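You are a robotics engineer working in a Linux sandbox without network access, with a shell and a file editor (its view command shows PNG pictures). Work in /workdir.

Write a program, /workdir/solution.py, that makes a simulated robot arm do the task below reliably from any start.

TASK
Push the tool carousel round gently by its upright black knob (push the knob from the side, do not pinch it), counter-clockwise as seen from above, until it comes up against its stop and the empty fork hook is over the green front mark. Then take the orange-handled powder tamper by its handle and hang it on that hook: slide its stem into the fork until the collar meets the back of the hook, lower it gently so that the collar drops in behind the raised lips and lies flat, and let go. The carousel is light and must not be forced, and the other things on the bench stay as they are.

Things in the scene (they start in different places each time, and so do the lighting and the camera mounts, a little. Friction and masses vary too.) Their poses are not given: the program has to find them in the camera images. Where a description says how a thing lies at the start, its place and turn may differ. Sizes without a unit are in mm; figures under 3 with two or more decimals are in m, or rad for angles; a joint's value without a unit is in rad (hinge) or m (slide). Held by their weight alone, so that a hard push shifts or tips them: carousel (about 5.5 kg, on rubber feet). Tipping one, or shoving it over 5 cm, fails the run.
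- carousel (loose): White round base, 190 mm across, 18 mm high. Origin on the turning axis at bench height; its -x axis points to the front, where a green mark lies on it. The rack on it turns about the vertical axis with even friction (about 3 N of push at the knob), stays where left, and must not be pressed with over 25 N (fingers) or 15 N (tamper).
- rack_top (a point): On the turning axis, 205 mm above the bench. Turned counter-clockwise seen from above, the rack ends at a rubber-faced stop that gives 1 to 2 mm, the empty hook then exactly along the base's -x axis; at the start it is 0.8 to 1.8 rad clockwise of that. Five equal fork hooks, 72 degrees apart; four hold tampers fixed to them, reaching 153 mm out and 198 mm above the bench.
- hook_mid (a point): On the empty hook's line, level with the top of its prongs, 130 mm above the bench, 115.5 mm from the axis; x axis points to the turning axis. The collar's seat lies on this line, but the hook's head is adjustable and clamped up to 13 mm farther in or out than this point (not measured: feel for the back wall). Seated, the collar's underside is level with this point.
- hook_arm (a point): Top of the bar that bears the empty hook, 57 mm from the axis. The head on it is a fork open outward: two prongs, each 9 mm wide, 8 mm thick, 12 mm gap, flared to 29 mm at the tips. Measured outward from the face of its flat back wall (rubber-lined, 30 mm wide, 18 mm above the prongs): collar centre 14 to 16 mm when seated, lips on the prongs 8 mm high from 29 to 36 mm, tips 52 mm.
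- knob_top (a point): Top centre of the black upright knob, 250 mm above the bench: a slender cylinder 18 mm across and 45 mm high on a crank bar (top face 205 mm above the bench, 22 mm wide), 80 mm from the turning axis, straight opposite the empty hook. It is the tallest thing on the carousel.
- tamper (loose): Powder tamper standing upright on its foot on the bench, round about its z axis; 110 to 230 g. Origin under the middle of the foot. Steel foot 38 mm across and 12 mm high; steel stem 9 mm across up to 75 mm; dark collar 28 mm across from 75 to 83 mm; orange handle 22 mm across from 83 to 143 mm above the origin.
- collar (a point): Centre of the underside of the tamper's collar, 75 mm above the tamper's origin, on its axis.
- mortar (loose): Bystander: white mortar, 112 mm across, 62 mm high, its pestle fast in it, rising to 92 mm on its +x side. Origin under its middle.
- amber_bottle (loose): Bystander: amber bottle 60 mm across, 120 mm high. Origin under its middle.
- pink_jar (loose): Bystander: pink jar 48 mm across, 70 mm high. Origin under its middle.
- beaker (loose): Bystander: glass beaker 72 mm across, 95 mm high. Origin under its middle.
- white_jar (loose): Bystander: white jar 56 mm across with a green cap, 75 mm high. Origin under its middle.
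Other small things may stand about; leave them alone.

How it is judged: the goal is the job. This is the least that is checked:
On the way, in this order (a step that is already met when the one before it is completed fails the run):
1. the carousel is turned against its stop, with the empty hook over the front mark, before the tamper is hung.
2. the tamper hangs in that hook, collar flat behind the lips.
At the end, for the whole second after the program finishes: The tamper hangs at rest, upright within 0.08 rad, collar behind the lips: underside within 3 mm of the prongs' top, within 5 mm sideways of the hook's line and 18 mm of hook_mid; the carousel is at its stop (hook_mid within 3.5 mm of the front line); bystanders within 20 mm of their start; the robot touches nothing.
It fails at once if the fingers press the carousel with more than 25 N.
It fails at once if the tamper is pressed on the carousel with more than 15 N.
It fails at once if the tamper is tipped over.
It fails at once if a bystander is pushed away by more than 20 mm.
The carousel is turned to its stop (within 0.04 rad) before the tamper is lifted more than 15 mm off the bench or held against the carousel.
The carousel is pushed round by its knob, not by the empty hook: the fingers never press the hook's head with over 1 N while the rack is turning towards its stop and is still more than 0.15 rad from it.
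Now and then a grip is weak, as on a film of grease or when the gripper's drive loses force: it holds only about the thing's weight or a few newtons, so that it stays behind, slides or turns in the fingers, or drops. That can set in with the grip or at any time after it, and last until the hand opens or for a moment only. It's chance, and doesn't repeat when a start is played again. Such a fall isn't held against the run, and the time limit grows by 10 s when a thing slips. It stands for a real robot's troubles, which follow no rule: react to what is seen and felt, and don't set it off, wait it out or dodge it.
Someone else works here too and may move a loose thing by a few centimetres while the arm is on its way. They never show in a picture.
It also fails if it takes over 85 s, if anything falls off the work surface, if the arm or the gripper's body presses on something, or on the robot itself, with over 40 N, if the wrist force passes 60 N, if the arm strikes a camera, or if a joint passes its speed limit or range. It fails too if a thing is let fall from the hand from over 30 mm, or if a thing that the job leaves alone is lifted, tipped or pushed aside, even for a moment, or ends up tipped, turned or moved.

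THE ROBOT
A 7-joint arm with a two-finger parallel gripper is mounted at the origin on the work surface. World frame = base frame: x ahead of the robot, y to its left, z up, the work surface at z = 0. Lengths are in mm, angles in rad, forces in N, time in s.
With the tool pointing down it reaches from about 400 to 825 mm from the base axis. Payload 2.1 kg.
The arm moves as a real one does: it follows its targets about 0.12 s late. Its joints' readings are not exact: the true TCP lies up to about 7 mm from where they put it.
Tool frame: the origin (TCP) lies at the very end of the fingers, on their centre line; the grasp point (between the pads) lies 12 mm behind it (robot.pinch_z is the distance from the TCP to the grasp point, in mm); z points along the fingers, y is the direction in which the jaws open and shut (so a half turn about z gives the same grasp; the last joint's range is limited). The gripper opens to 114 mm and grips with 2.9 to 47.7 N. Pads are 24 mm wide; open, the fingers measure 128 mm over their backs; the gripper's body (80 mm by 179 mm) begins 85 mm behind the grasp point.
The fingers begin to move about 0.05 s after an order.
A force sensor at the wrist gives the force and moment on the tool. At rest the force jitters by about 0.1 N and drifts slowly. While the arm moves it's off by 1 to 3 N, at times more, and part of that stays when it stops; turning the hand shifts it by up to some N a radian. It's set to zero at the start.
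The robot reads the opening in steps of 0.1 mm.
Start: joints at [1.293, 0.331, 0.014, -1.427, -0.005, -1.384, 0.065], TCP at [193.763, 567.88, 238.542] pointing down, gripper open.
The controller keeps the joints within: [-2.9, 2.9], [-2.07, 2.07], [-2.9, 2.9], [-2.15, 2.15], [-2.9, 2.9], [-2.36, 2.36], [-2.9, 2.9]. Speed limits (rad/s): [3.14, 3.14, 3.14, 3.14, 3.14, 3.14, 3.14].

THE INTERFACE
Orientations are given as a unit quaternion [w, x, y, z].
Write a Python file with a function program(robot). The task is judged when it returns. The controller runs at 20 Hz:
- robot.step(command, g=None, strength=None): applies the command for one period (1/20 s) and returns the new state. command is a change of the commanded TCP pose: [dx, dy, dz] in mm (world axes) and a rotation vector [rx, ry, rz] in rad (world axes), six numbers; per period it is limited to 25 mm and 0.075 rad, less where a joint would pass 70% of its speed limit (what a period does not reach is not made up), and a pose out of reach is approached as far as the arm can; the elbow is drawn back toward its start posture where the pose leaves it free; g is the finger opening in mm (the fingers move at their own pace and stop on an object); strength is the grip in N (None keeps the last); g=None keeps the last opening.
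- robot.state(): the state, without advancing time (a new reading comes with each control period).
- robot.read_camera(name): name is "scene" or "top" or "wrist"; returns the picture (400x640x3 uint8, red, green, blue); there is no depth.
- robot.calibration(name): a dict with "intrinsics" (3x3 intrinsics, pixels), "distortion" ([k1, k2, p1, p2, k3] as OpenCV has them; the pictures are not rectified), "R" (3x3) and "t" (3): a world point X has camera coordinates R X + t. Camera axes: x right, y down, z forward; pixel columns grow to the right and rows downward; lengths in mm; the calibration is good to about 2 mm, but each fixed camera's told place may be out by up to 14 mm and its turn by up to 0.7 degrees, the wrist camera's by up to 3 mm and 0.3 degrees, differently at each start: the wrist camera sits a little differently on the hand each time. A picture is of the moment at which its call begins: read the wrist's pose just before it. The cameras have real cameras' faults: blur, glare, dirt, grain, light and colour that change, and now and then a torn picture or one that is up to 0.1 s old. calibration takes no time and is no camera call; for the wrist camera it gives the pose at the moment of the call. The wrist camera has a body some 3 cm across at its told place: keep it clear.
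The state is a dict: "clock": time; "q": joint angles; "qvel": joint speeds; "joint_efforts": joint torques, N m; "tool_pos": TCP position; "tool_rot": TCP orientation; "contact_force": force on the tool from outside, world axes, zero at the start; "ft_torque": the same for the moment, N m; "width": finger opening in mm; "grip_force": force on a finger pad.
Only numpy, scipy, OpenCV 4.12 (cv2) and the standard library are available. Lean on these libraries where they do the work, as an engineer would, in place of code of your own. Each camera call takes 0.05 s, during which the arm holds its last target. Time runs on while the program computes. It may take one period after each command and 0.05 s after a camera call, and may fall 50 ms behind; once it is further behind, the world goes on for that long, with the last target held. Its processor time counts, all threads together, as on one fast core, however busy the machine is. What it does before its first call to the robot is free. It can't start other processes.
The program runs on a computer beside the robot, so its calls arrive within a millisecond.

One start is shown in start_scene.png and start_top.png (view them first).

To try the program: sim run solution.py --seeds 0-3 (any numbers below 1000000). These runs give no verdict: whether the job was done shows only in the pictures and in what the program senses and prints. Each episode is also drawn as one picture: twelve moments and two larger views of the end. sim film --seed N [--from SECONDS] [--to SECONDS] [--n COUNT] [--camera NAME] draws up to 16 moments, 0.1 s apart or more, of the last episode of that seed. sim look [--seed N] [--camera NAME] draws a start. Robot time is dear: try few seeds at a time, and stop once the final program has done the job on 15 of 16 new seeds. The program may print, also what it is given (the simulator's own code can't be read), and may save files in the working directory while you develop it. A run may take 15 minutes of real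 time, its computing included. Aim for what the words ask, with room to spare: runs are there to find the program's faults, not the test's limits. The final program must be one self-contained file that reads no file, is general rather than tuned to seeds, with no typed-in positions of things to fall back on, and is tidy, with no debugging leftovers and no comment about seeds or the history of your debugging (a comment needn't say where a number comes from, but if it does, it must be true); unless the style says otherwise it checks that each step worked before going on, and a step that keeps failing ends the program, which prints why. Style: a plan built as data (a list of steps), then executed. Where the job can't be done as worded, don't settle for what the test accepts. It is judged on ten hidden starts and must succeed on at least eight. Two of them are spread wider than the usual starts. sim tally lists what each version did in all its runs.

View /workdir/start_scene.png

View /workdir/start_top.png

```bash
cd /workdir; ls -la; sim --help; sim run --help; sim look --help; sim film --help; nproc; python3 -c "import cv2,scipy,numpy;print(cv2.__version__,scipy.__version__,numpy.__version__)"
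```

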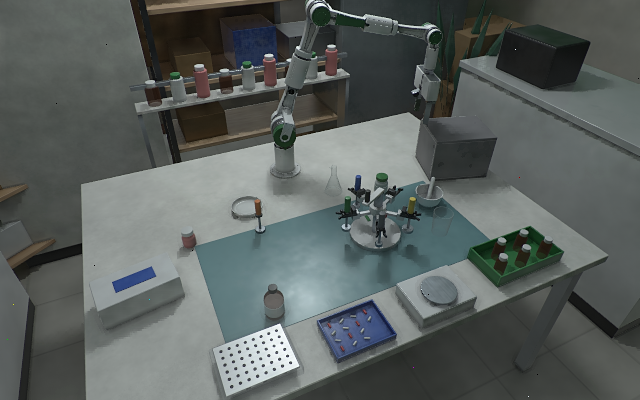

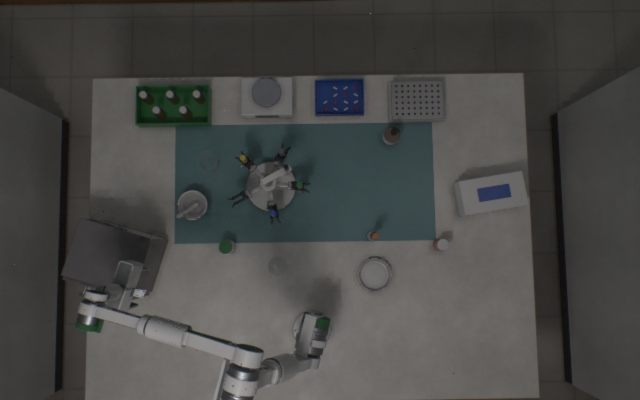

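```text
total 536
drwxr-xr-x  3 agent agent   4096 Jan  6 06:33 .
drwxr-xr-x 23 root  root    4096 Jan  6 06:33 ..
drwxr-xr-x  2 agent agent   4096 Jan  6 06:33 pics
-rw-r--r--  1 agent agent 290561 Jan  1  1970 start_scene.png
-rw-r--r--  1 agent agent 243889 Jan  1  1970 start_top.png
usage: sim [-h] {run,look,film,tally} ...

positional arguments:
  {run,look,film,tally}

options:
  -h, --help            show this help message and exit
usage: sim run [-h] [--seeds SEEDS] [--film] program

positional arguments:
  program

options:
  -h, --help     show this help message and exit
  --seeds SEEDS
  --film
usage: sim look [-h] [--seed SEED] [--camera CAMERA]

options:
  -h, --help       show this help message and exit
  --seed SEED
  --camera CAMERA
usage: sim film [-h] [--seed SEED] [--from START] [--to STOP] [--n N]
                [--camera CAMERA]

options:
  -h, --help       show this help message and exit
  --seed SEED
  --from START
  --to STOP
  --n N
  --camera CAMERA
4
4.12.0 1.16.1 2.3.5
```

```bash
cd /workdir; mkdir -p d; cat > probe.py <<'E'
import numpy as np, cv2, pickle, time
def program(robot):
    np.set_printoptions(precision=4,suppress=True)
    s=robot.state(); print(s, robot.pinch_z, [a for a in dir(robot) if not a.startswith('_')])
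    o={}
    for n in ['scene','top','wrist']:
        c=robot.calibration(n); im=robot.read_camera(n); o[n]=(c,im)
        print(n,c, -np.array(c['R']).T@np.array(c['t']))
    pickle.dump((s,o),open('d/p_%d.pkl'%(time.time()*10),'wb'))
E
sim run probe.py --seeds 0; ls d pics; for s in 1 2 3; do sim look --seed $s --camera top; done; sim look --seed 0 --camera wrist
```

```text
seed 0: ran (1.45 s)
  peaks (forces smoothed over 0.04 s; joint_speed as a share of its limit): {'wrist_N': 0.17, 'joint_speed': 0.0}
  printed:
    {'clock': 0.0, 'q': array([ 1.2919,  0.3347,  0.0173, -1.4315, -0.0001, -1.3802,  0.0656]), 'qvel': array([-0.0026,  0.0029, -0.0016, -0.0046,  0.0024,  0.0007, -0.0008]), 'joint_efforts': array([  0.0993, -19.2357,  -0.8346,  10.052 ,  -0.4267,  -0.0361,
             0.0073]), 'tool_pos': array([191.1141, 568.2764, 233.8939]), 'tool_rot': array([-0.0006,  0.8131,  0.5821, -0.0037]), 'contact_force': array([0., 0., 0.]), 'ft_torque': array([-0.0037, -0.0024, -0.0055]), 'grip_force': 0.0, 'width': 113.565} 11.5 ['Unreachable', 'calibration', 'pinch_z', 'read_camera', 'state', 'step']
    scene {'intrinsics': array([[425.21 ,   0.   , 317.53 ],
           [  0.   , 425.21 , 198.465],
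           [  0.   ,   0.   ,   1.   ]]), 'distortion': array([0., 0., 0., 0., 0.]), 'R': array([[ 0.438 ,  0.899 ,  0.007 ],
           [ 0.5663, -0.2699, -0.7787],
           [-0.6982,  0.345 , -0.6273]]), 't': array([-182.6341, -135.8456, 1934.9645])} [1507.8347 -540.0673 1109.3507]
    top {'intrinsics': array([[509.7778,   0.    , 316.7556],
           [  0.    , 509.5444, 202.7556],
           [  0.    ,   0.    ,   1.    ]]), 'distortion': array([0., 0., 0., 0., 0.]), 'R': array([[-0.013 , -0.9999, -0.    ],
           [-0.9954,  0.013 , -0.095 ],
           [ 0.095 , -0.0012, -0.9955]]), 't': array([ -35.1178,  492.0708, 1916.4569])} [ 307.3001  -39.1347 1954.5355]
    wrist {'intrinsics': array([[388.8 ,   0.  , 320.45],
           [  0.  , 388.44, 201.48],
           [  0.  ,   0.  ,   1.  ]]), 'distortion': array([-0.0533,  0.0614, -0.0001,  0.0003, -0.0201]), 'R': array([[ 0.9464, -0.323 , -0.0041],
           [-0.3092, -0.9094,  0.2781],
           [-0.0936, -0.262 , -0.9605]]), 't': array([ 26.1094, 538.9419, 584.5936])} [196.666  651.6886 411.7212]
1 run
d:
p_17992172118.pkl

pics:
picture: /workdir/pics/look_1.png
picture: /workdir/pics/look_2.png
picture: /workdir/pics/look_3.png
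picture: /workdir/pics/look_4.png
```

```bash
cd /workdir; python3 -c "
import cv2,numpy as np
ims=[cv2.imread('pics/look_%d.png'%i) for i in range(1,5)]
print([i.shape for i in ims])
cv2.imwrite('d/m.png',np.vstack([np.hstack(ims[:2]),np.hstack(ims[2:])]))
a=cv2.imread('start_top.png')[110:290,160:460];b=cv2.imread('start_scene.png')[130:310,200:500]
cv2.imwrite('d/z.png',cv2.resize(np.vstack([a,b]),None,fx=4,fy=4,interpolation=cv2.INTER_CUBIC))
"
```

View /workdir/d/m.png

View /workdir/d/z.png

```text
[(400, 640, 3), (400, 640, 3), (400, 640, 3), (400, 640, 3)]
```

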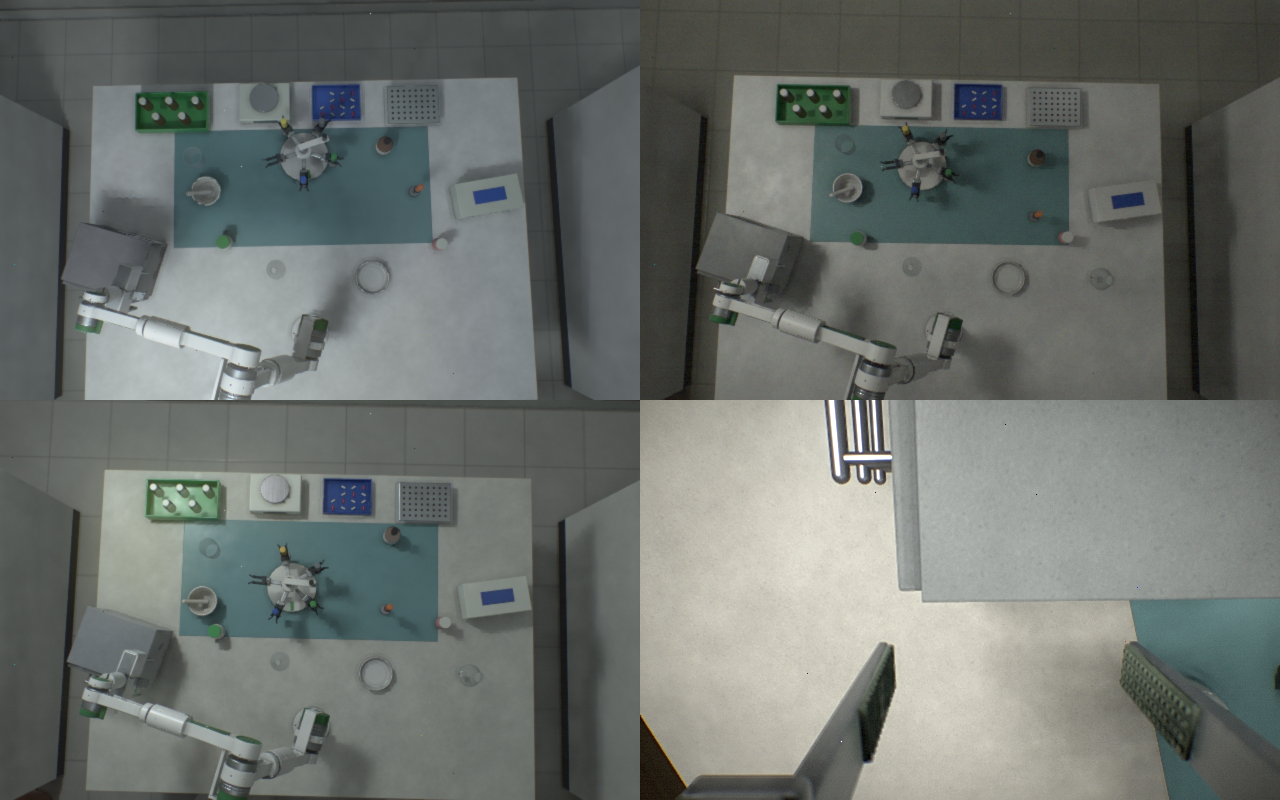

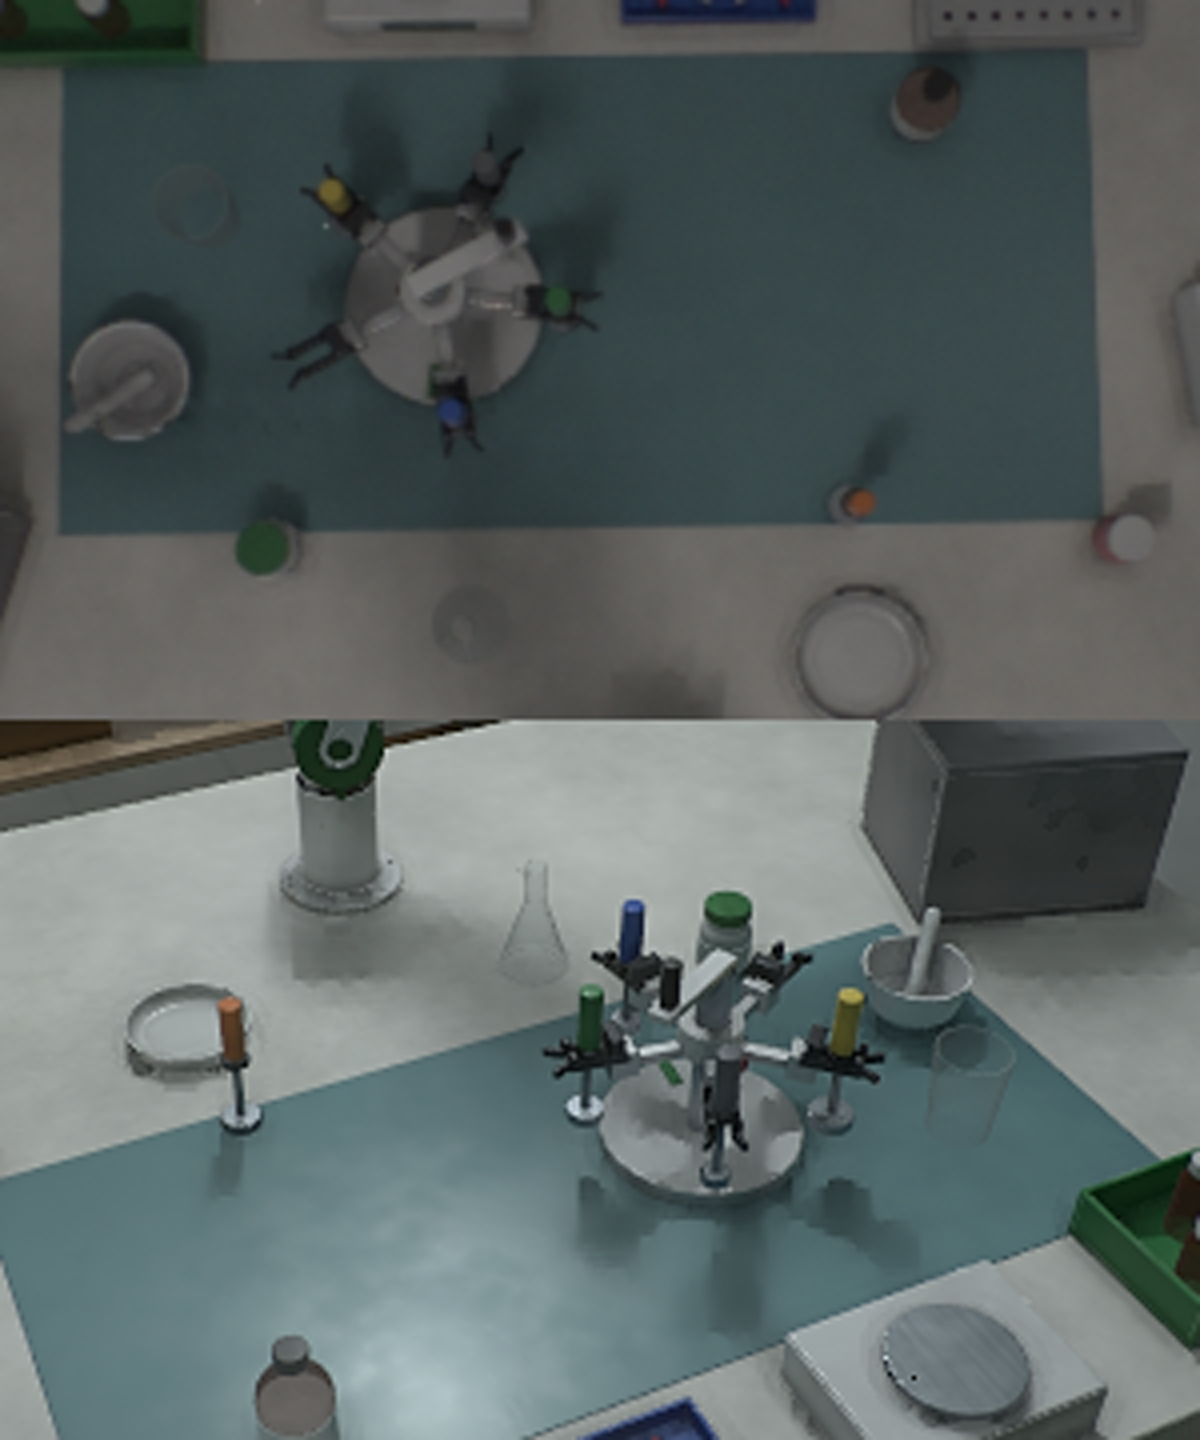

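```bash
cd /workdir; for s in $(seq 4 19); do sim look --seed $s --camera top >/dev/null; done; ls pics; python3 -c "
import cv2,numpy as np
ims=[cv2.resize(cv2.imread('pics/look_%d.png'%i)[70:310,150:470],None,fx=1.5,fy=1.5,interpolation=cv2.INTER_CUBIC) for i in range(5,21)]
cv2.imwrite('d/m.png',np.vstack([np.hstack(ims[i:i+4]) for i in range(0,16,4)]))
"; sim tally
```

View /workdir/d/m.png

```text
look_1.png
look_10.png
look_11.png
look_12.png
look_13.png
look_14.png
look_15.png
look_16.png
look_17.png
look_18.png
look_19.png
look_2.png
look_20.png
look_3.png
look_4.png
look_5.png
look_6.png
look_7.png
look_8.png
look_9.png
version 1, probe.py: 1 runs, on seeds 0; peak wrist force 0 N, highest fall 0 mm, largest shift of a thing to be left alone 0 mm
The program as it stands hasn't run.
```

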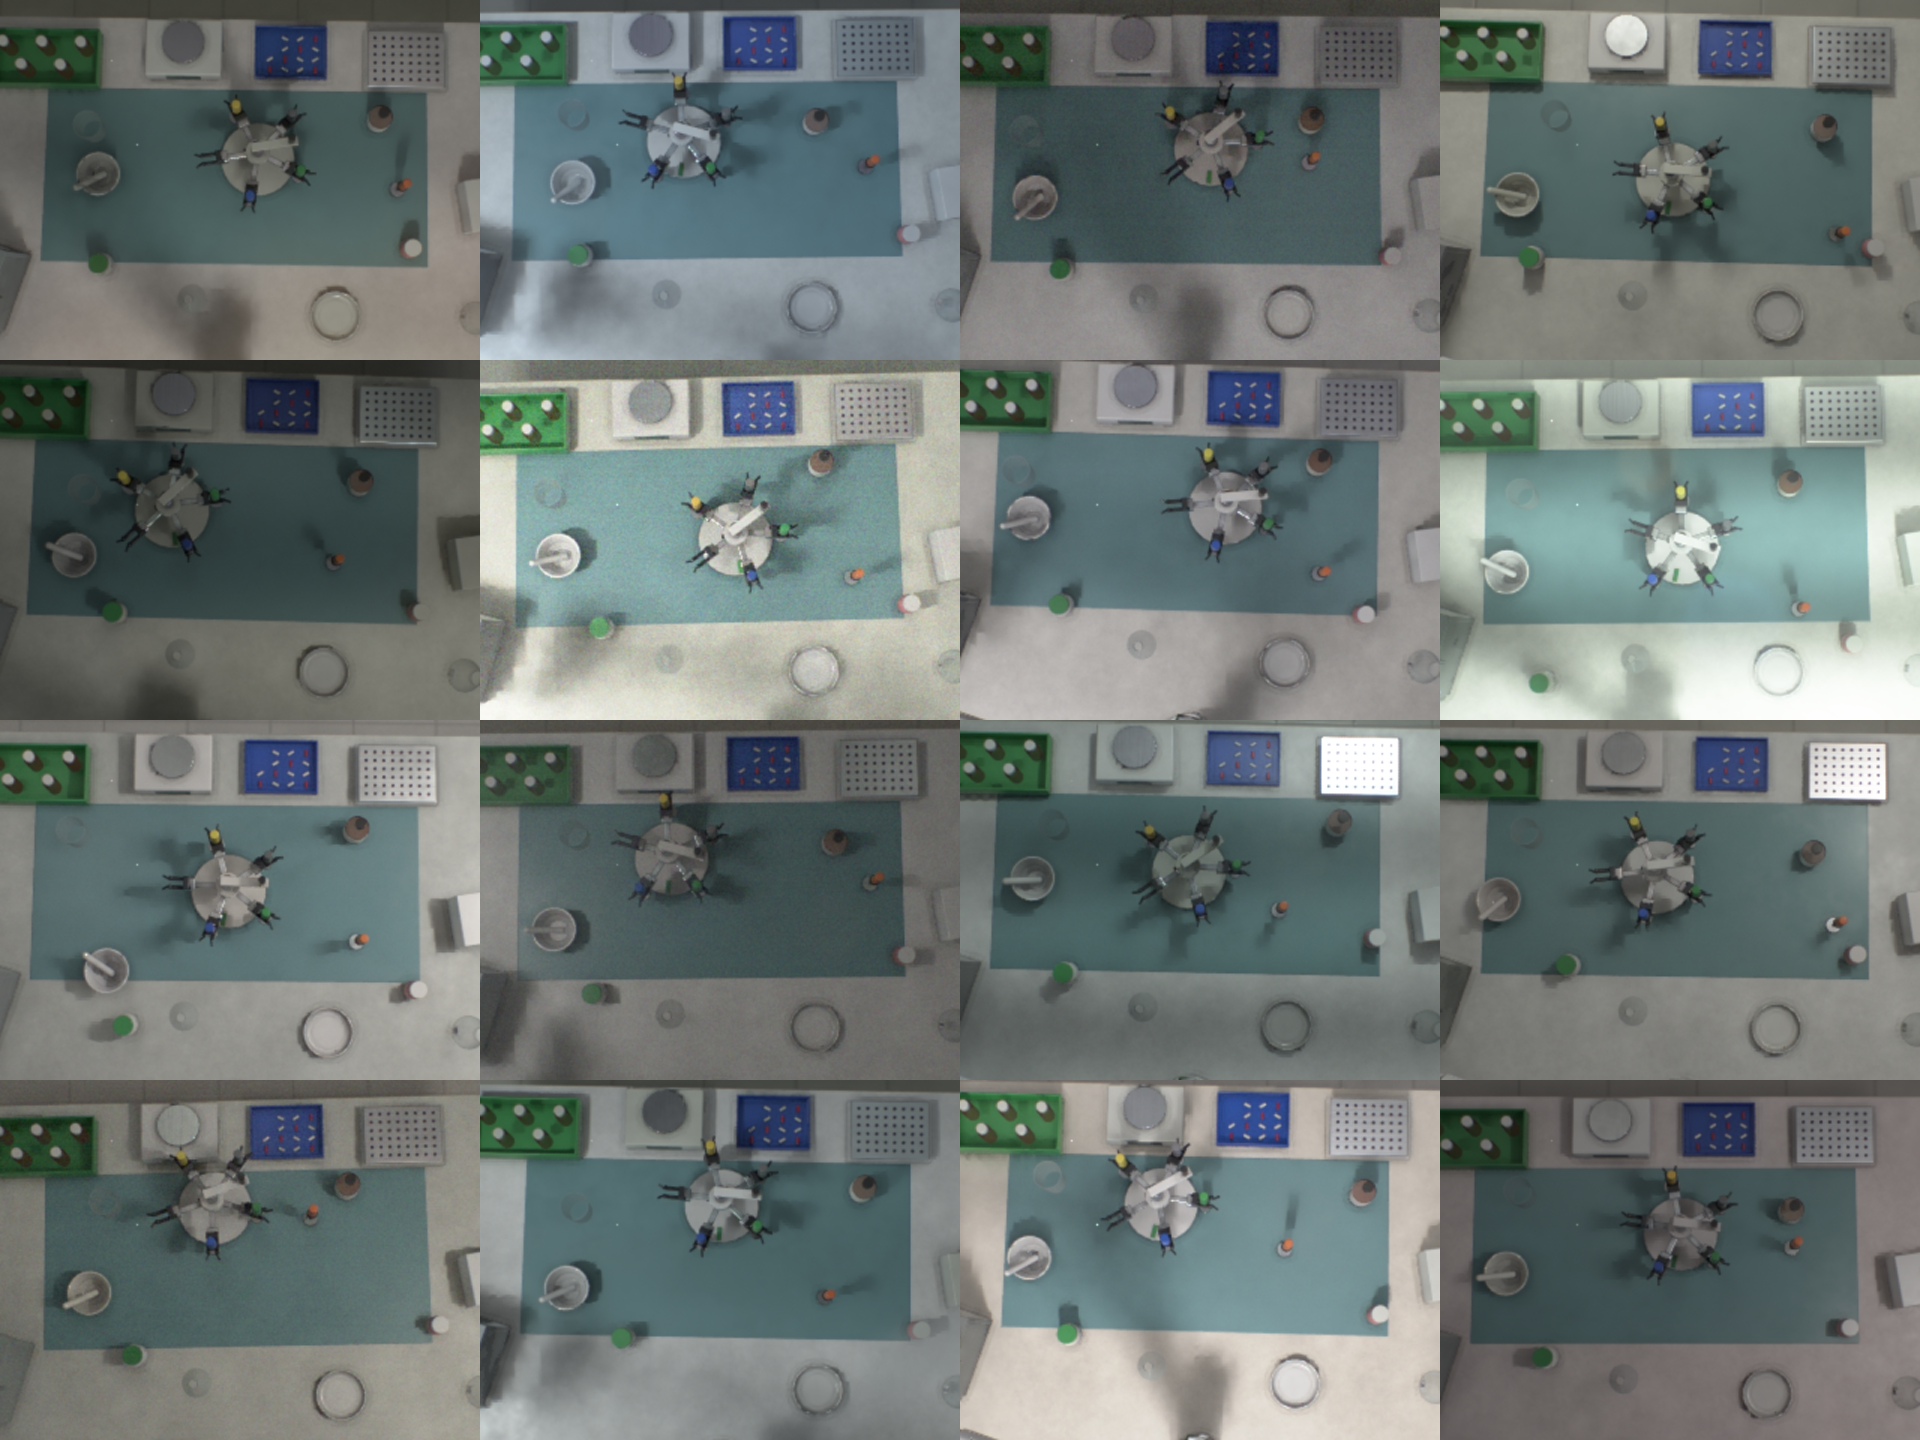

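```bash
cd /workdir; cat > base.py <<'E'
import numpy as np, cv2
from scipy.spatial.transform import Rotation as Rot
from scipy import ndimage, optimize
PITCH=2*np.pi/5
def unit(a): return np.array([np.cos(a),np.sin(a),0.0*a]).T
class View:
    def __init__(s,cal,im):
        s.K=np.array(cal['intrinsics'],float); s.d=np.array(cal['distortion'],float)
        s.R=np.array(cal['R'],float); s.t=np.array(cal['t'],float); s.im=im
        s.eye=-s.R.T@s.t
    def project(s,P):
        c=np.asarray(P,float)@s.R.T+s.t
        x,y=c[...,0]/c[...,2],c[...,1]/c[...,2]
        k1,k2,p1,p2,k3=s.d; r=np.minimum(x*x+y*y,1.3); f=1+r*(k1+r*(k2+r*k3))
        u=x*f+2*p1*x*y+p2*(r+2*x*x); v=y*f+p1*(r+2*y*y)+2*p2*x*y
        return np.stack([s.K[0,0]*u+s.K[0,2],s.K[1,1]*v+s.K[1,2]],-1)
    def plan(s,img,xs,ys,z):
        X,Y=np.meshgrid(xs,ys,indexing='ij')
        uv=s.project(np.stack([X,Y,np.full_like(X,z)],-1)).astype(np.float32)
        return cv2.remap(img,uv[...,0],uv[...,1],cv2.INTER_LINEAR,borderMode=cv2.BORDER_REPLICATE)
    def on_plane(s,uv,z):
        n=cv2.undistortPoints(np.array(uv,float).reshape(1,1,2),s.K,s.d).ravel()
        d=s.R.T@np.array([n[0],n[1],1]); return s.eye+d*(z-s.eye[2])/d[2]
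def shifted(img,off,res):
    i,j=np.round(np.array(off[:2])/res).astype(int); return np.roll(img,(-i,-j),(0,1))
def coarse(v):
    res=4.; xs=np.arange(200,1000,res); ys=np.arange(-560,560,res)
    L=np.log(cv2.GaussianBlur(v.im,(0,0),0.7).astype(np.float32)+6)
    g=L.mean(2)
    red=v.plan(L[...,0],xs,ys,18)
    disc=np.mean([np.clip(shifted(red,86*unit(a),res)-shifted(red,104*unit(a),res),-.1,.25) for a in np.arange(0,6.28,.2)],0)/.25
    dark=v.plan(np.minimum(cv2.morphologyEx(g,cv2.MORPH_BLACKHAT,np.ones((11,11))),.5),xs,ys,130)/.5
    yb=v.plan((L[...,0]+L[...,1])/2-L[...,2],xs,ys,190); yb=np.clip((yb-np.median(yb))/.5,-1,1)
    best=(-9,)
    for a in np.arange(0,PITCH-.01,PITCH/18):
        f=np.mean([shifted(dark,r*unit(a+k*PITCH),res) for k in range(5) for r in (100,115,130,142)],0)
        for k in range(5):
            h=a+k*PITCH
            sc=disc+f+.2*(shifted(yb,115*unit(h-PITCH),res)-shifted(yb,115*unit(h+PITCH),res))
            i,j=np.unravel_index(sc.argmax(),sc.shape)
            if sc[i,j]>best[0]: best=(sc[i,j],xs[i],ys[j],h,disc[i,j],f[i,j])
    return best
def orange(v):
    L=np.log(cv2.GaussianBlur(v.im,(0,0),1.0).astype(np.float32)+6)
    L=L-np.median(L[90:320,110:520].reshape(-1,3),0)
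    o=np.minimum(L[...,0]-L[...,1],2.5*(L[...,1]-L[...,2]))
    res=3.; xs=np.arange(200,850,res); ys=np.arange(-620,620,res)
    p=v.plan(o,xs,ys,135); out=[]
    for k in range(3):
        i,j=np.unravel_index(p.argmax(),p.shape); out.append((round(float(p[i,j]),2),xs[i],ys[j])); p[max(i-15,0):i+15,max(j-15,0):j+15]=-1
    return out
E
python3 -c "
from base import *
import pickle,glob,time
s,o=pickle.load(open(glob.glob('d/p_*')[0],'rb'))
for i in [1,2,3]+list(range(5,21)):
    v=View(o['top'][0],cv2.imread('pics/look_%d.png'%i)[...,::-1].copy()); t=time.time()
    print(i,np.round(coarse(v),2),[tuple(map(float,x)) for x in orange(v)],round(time.time()-t,2))
"
```

```text
1 [1.85e+00 6.76e+02 8.00e+00 1.95e+00 8.50e-01 5.90e-01] [(0.47, 533.0, -413.0), (0.21, 680.0, -284.0), (0.11, 782.0, 523.0)] 0.05
2 [  1.82 632.    84.     1.75   0.78   0.64] [(0.48, 437.0, -335.0), (0.27, 647.0, -314.0), (0.13, 755.0, 145.0)] 0.04
3 [  1.95 556.    52.     1.4    0.91   0.66] [(0.49, 461.0, -299.0), (0.15, 677.0, 82.0), (0.11, 728.0, -311.0)] 0.04
5 [  1.85 600.   -60.     1.82   0.89   0.64] [(0.5, 515.0, -416.0), (0.17, 665.0, -356.0), (0.13, 794.0, 403.0)] 0.04
6 [  1.89 640.    68.     1.33   0.85   0.67] [(0.52, 575.0, -389.0), (0.14, 773.0, 85.0), (0.11, 671.0, -233.0)] 0.04
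7 [  1.98 624.   -44.     2.16   0.88   0.76] [(0.44, 584.0, -296.0), (0.2, 659.0, -296.0), (0.15, 803.0, 529.0)] 0.04
8 [  1.83 544.     0.     1.54   0.81   0.63] [(0.46, 401.0, -407.0), (0.11, 659.0, -359.0), (0.09, 671.0, 31.0)] 0.04
9 [  1.9  620.   156.     2.23   0.74   0.76] [(0.49, 482.0, -254.0), (0.18, 656.0, -311.0), (0.11, 359.0, -416.0)] 0.04
10 [ 1.81e+00  5.40e+02 -5.60e+01  2.23e+00  8.90e-01  5.20e-01] [(0.45, 443.0, -347.0), (0.18, 707.0, -260.0), (0.16, 623.0, 40.0)] 0.04
11 [  1.93 624.   -80.     1.75   0.9    0.66] [(0.48, 449.0, -317.0), (0.19, 719.0, -293.0), (0.06, 833.0, 424.0)] 0.04
12 [ 1.58e+00  5.28e+02 -2.00e+01  1.19e+00  8.50e-01  4.00e-01] [(0.45, 365.0, -311.0), (0.18, 653.0, -293.0), (0.12, 788.0, 403.0)] 0.04
13 [  1.8  568.    12.     1.47   0.83   0.58] [(0.45, 431.0, -308.0), (0.19, 689.0, -314.0), (0.15, 818.0, 523.0)] 0.04
14 [1.79e+00 6.56e+02 1.08e+02 1.33e+00 9.20e-01 4.90e-01] [(0.46, 581.0, -401.0), (0.14, 662.0, -290.0), (0.12, 782.0, 118.0)] 0.04
15 [1.89e+00 6.20e+02 1.60e+01 2.09e+00 9.10e-01 5.90e-01] [(0.44, 512.0, -215.0), (0.14, 701.0, 106.0), (0.09, 707.0, -344.0)] 0.04
16 [  1.9  604.    48.     1.61   0.83   0.7 ] [(0.42, 473.0, -404.0), (0.08, 641.0, -329.0), (0.06, 530.0, 376.0)] 0.04
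17 [  1.97 676.    52.     1.95   0.85   0.73] [(0.52, 650.0, -194.0), (0.24, 830.0, 361.0), (0.2, 704.0, -296.0)] 0.04
18 [  1.95 684.   -20.     1.54   0.8    0.75] [(0.52, 443.0, -278.0), (0.14, 698.0, -350.0), (0.11, 812.0, 4.0)] 0.04
19 [1.78e+00 6.80e+02 8.80e+01 2.09e+00 8.90e-01 5.20e-01] [(0.45, 566.0, -227.0), (0.14, 668.0, -410.0), (0.09, 713.0, -410.0)] 0.04
20 [  1.68 608.   -16.     1.33   0.69   0.67] [(0.42, 569.0, -299.0), (0.13, 737.0, 4.0), (0.08, 644.0, -272.0)] 0.04
```

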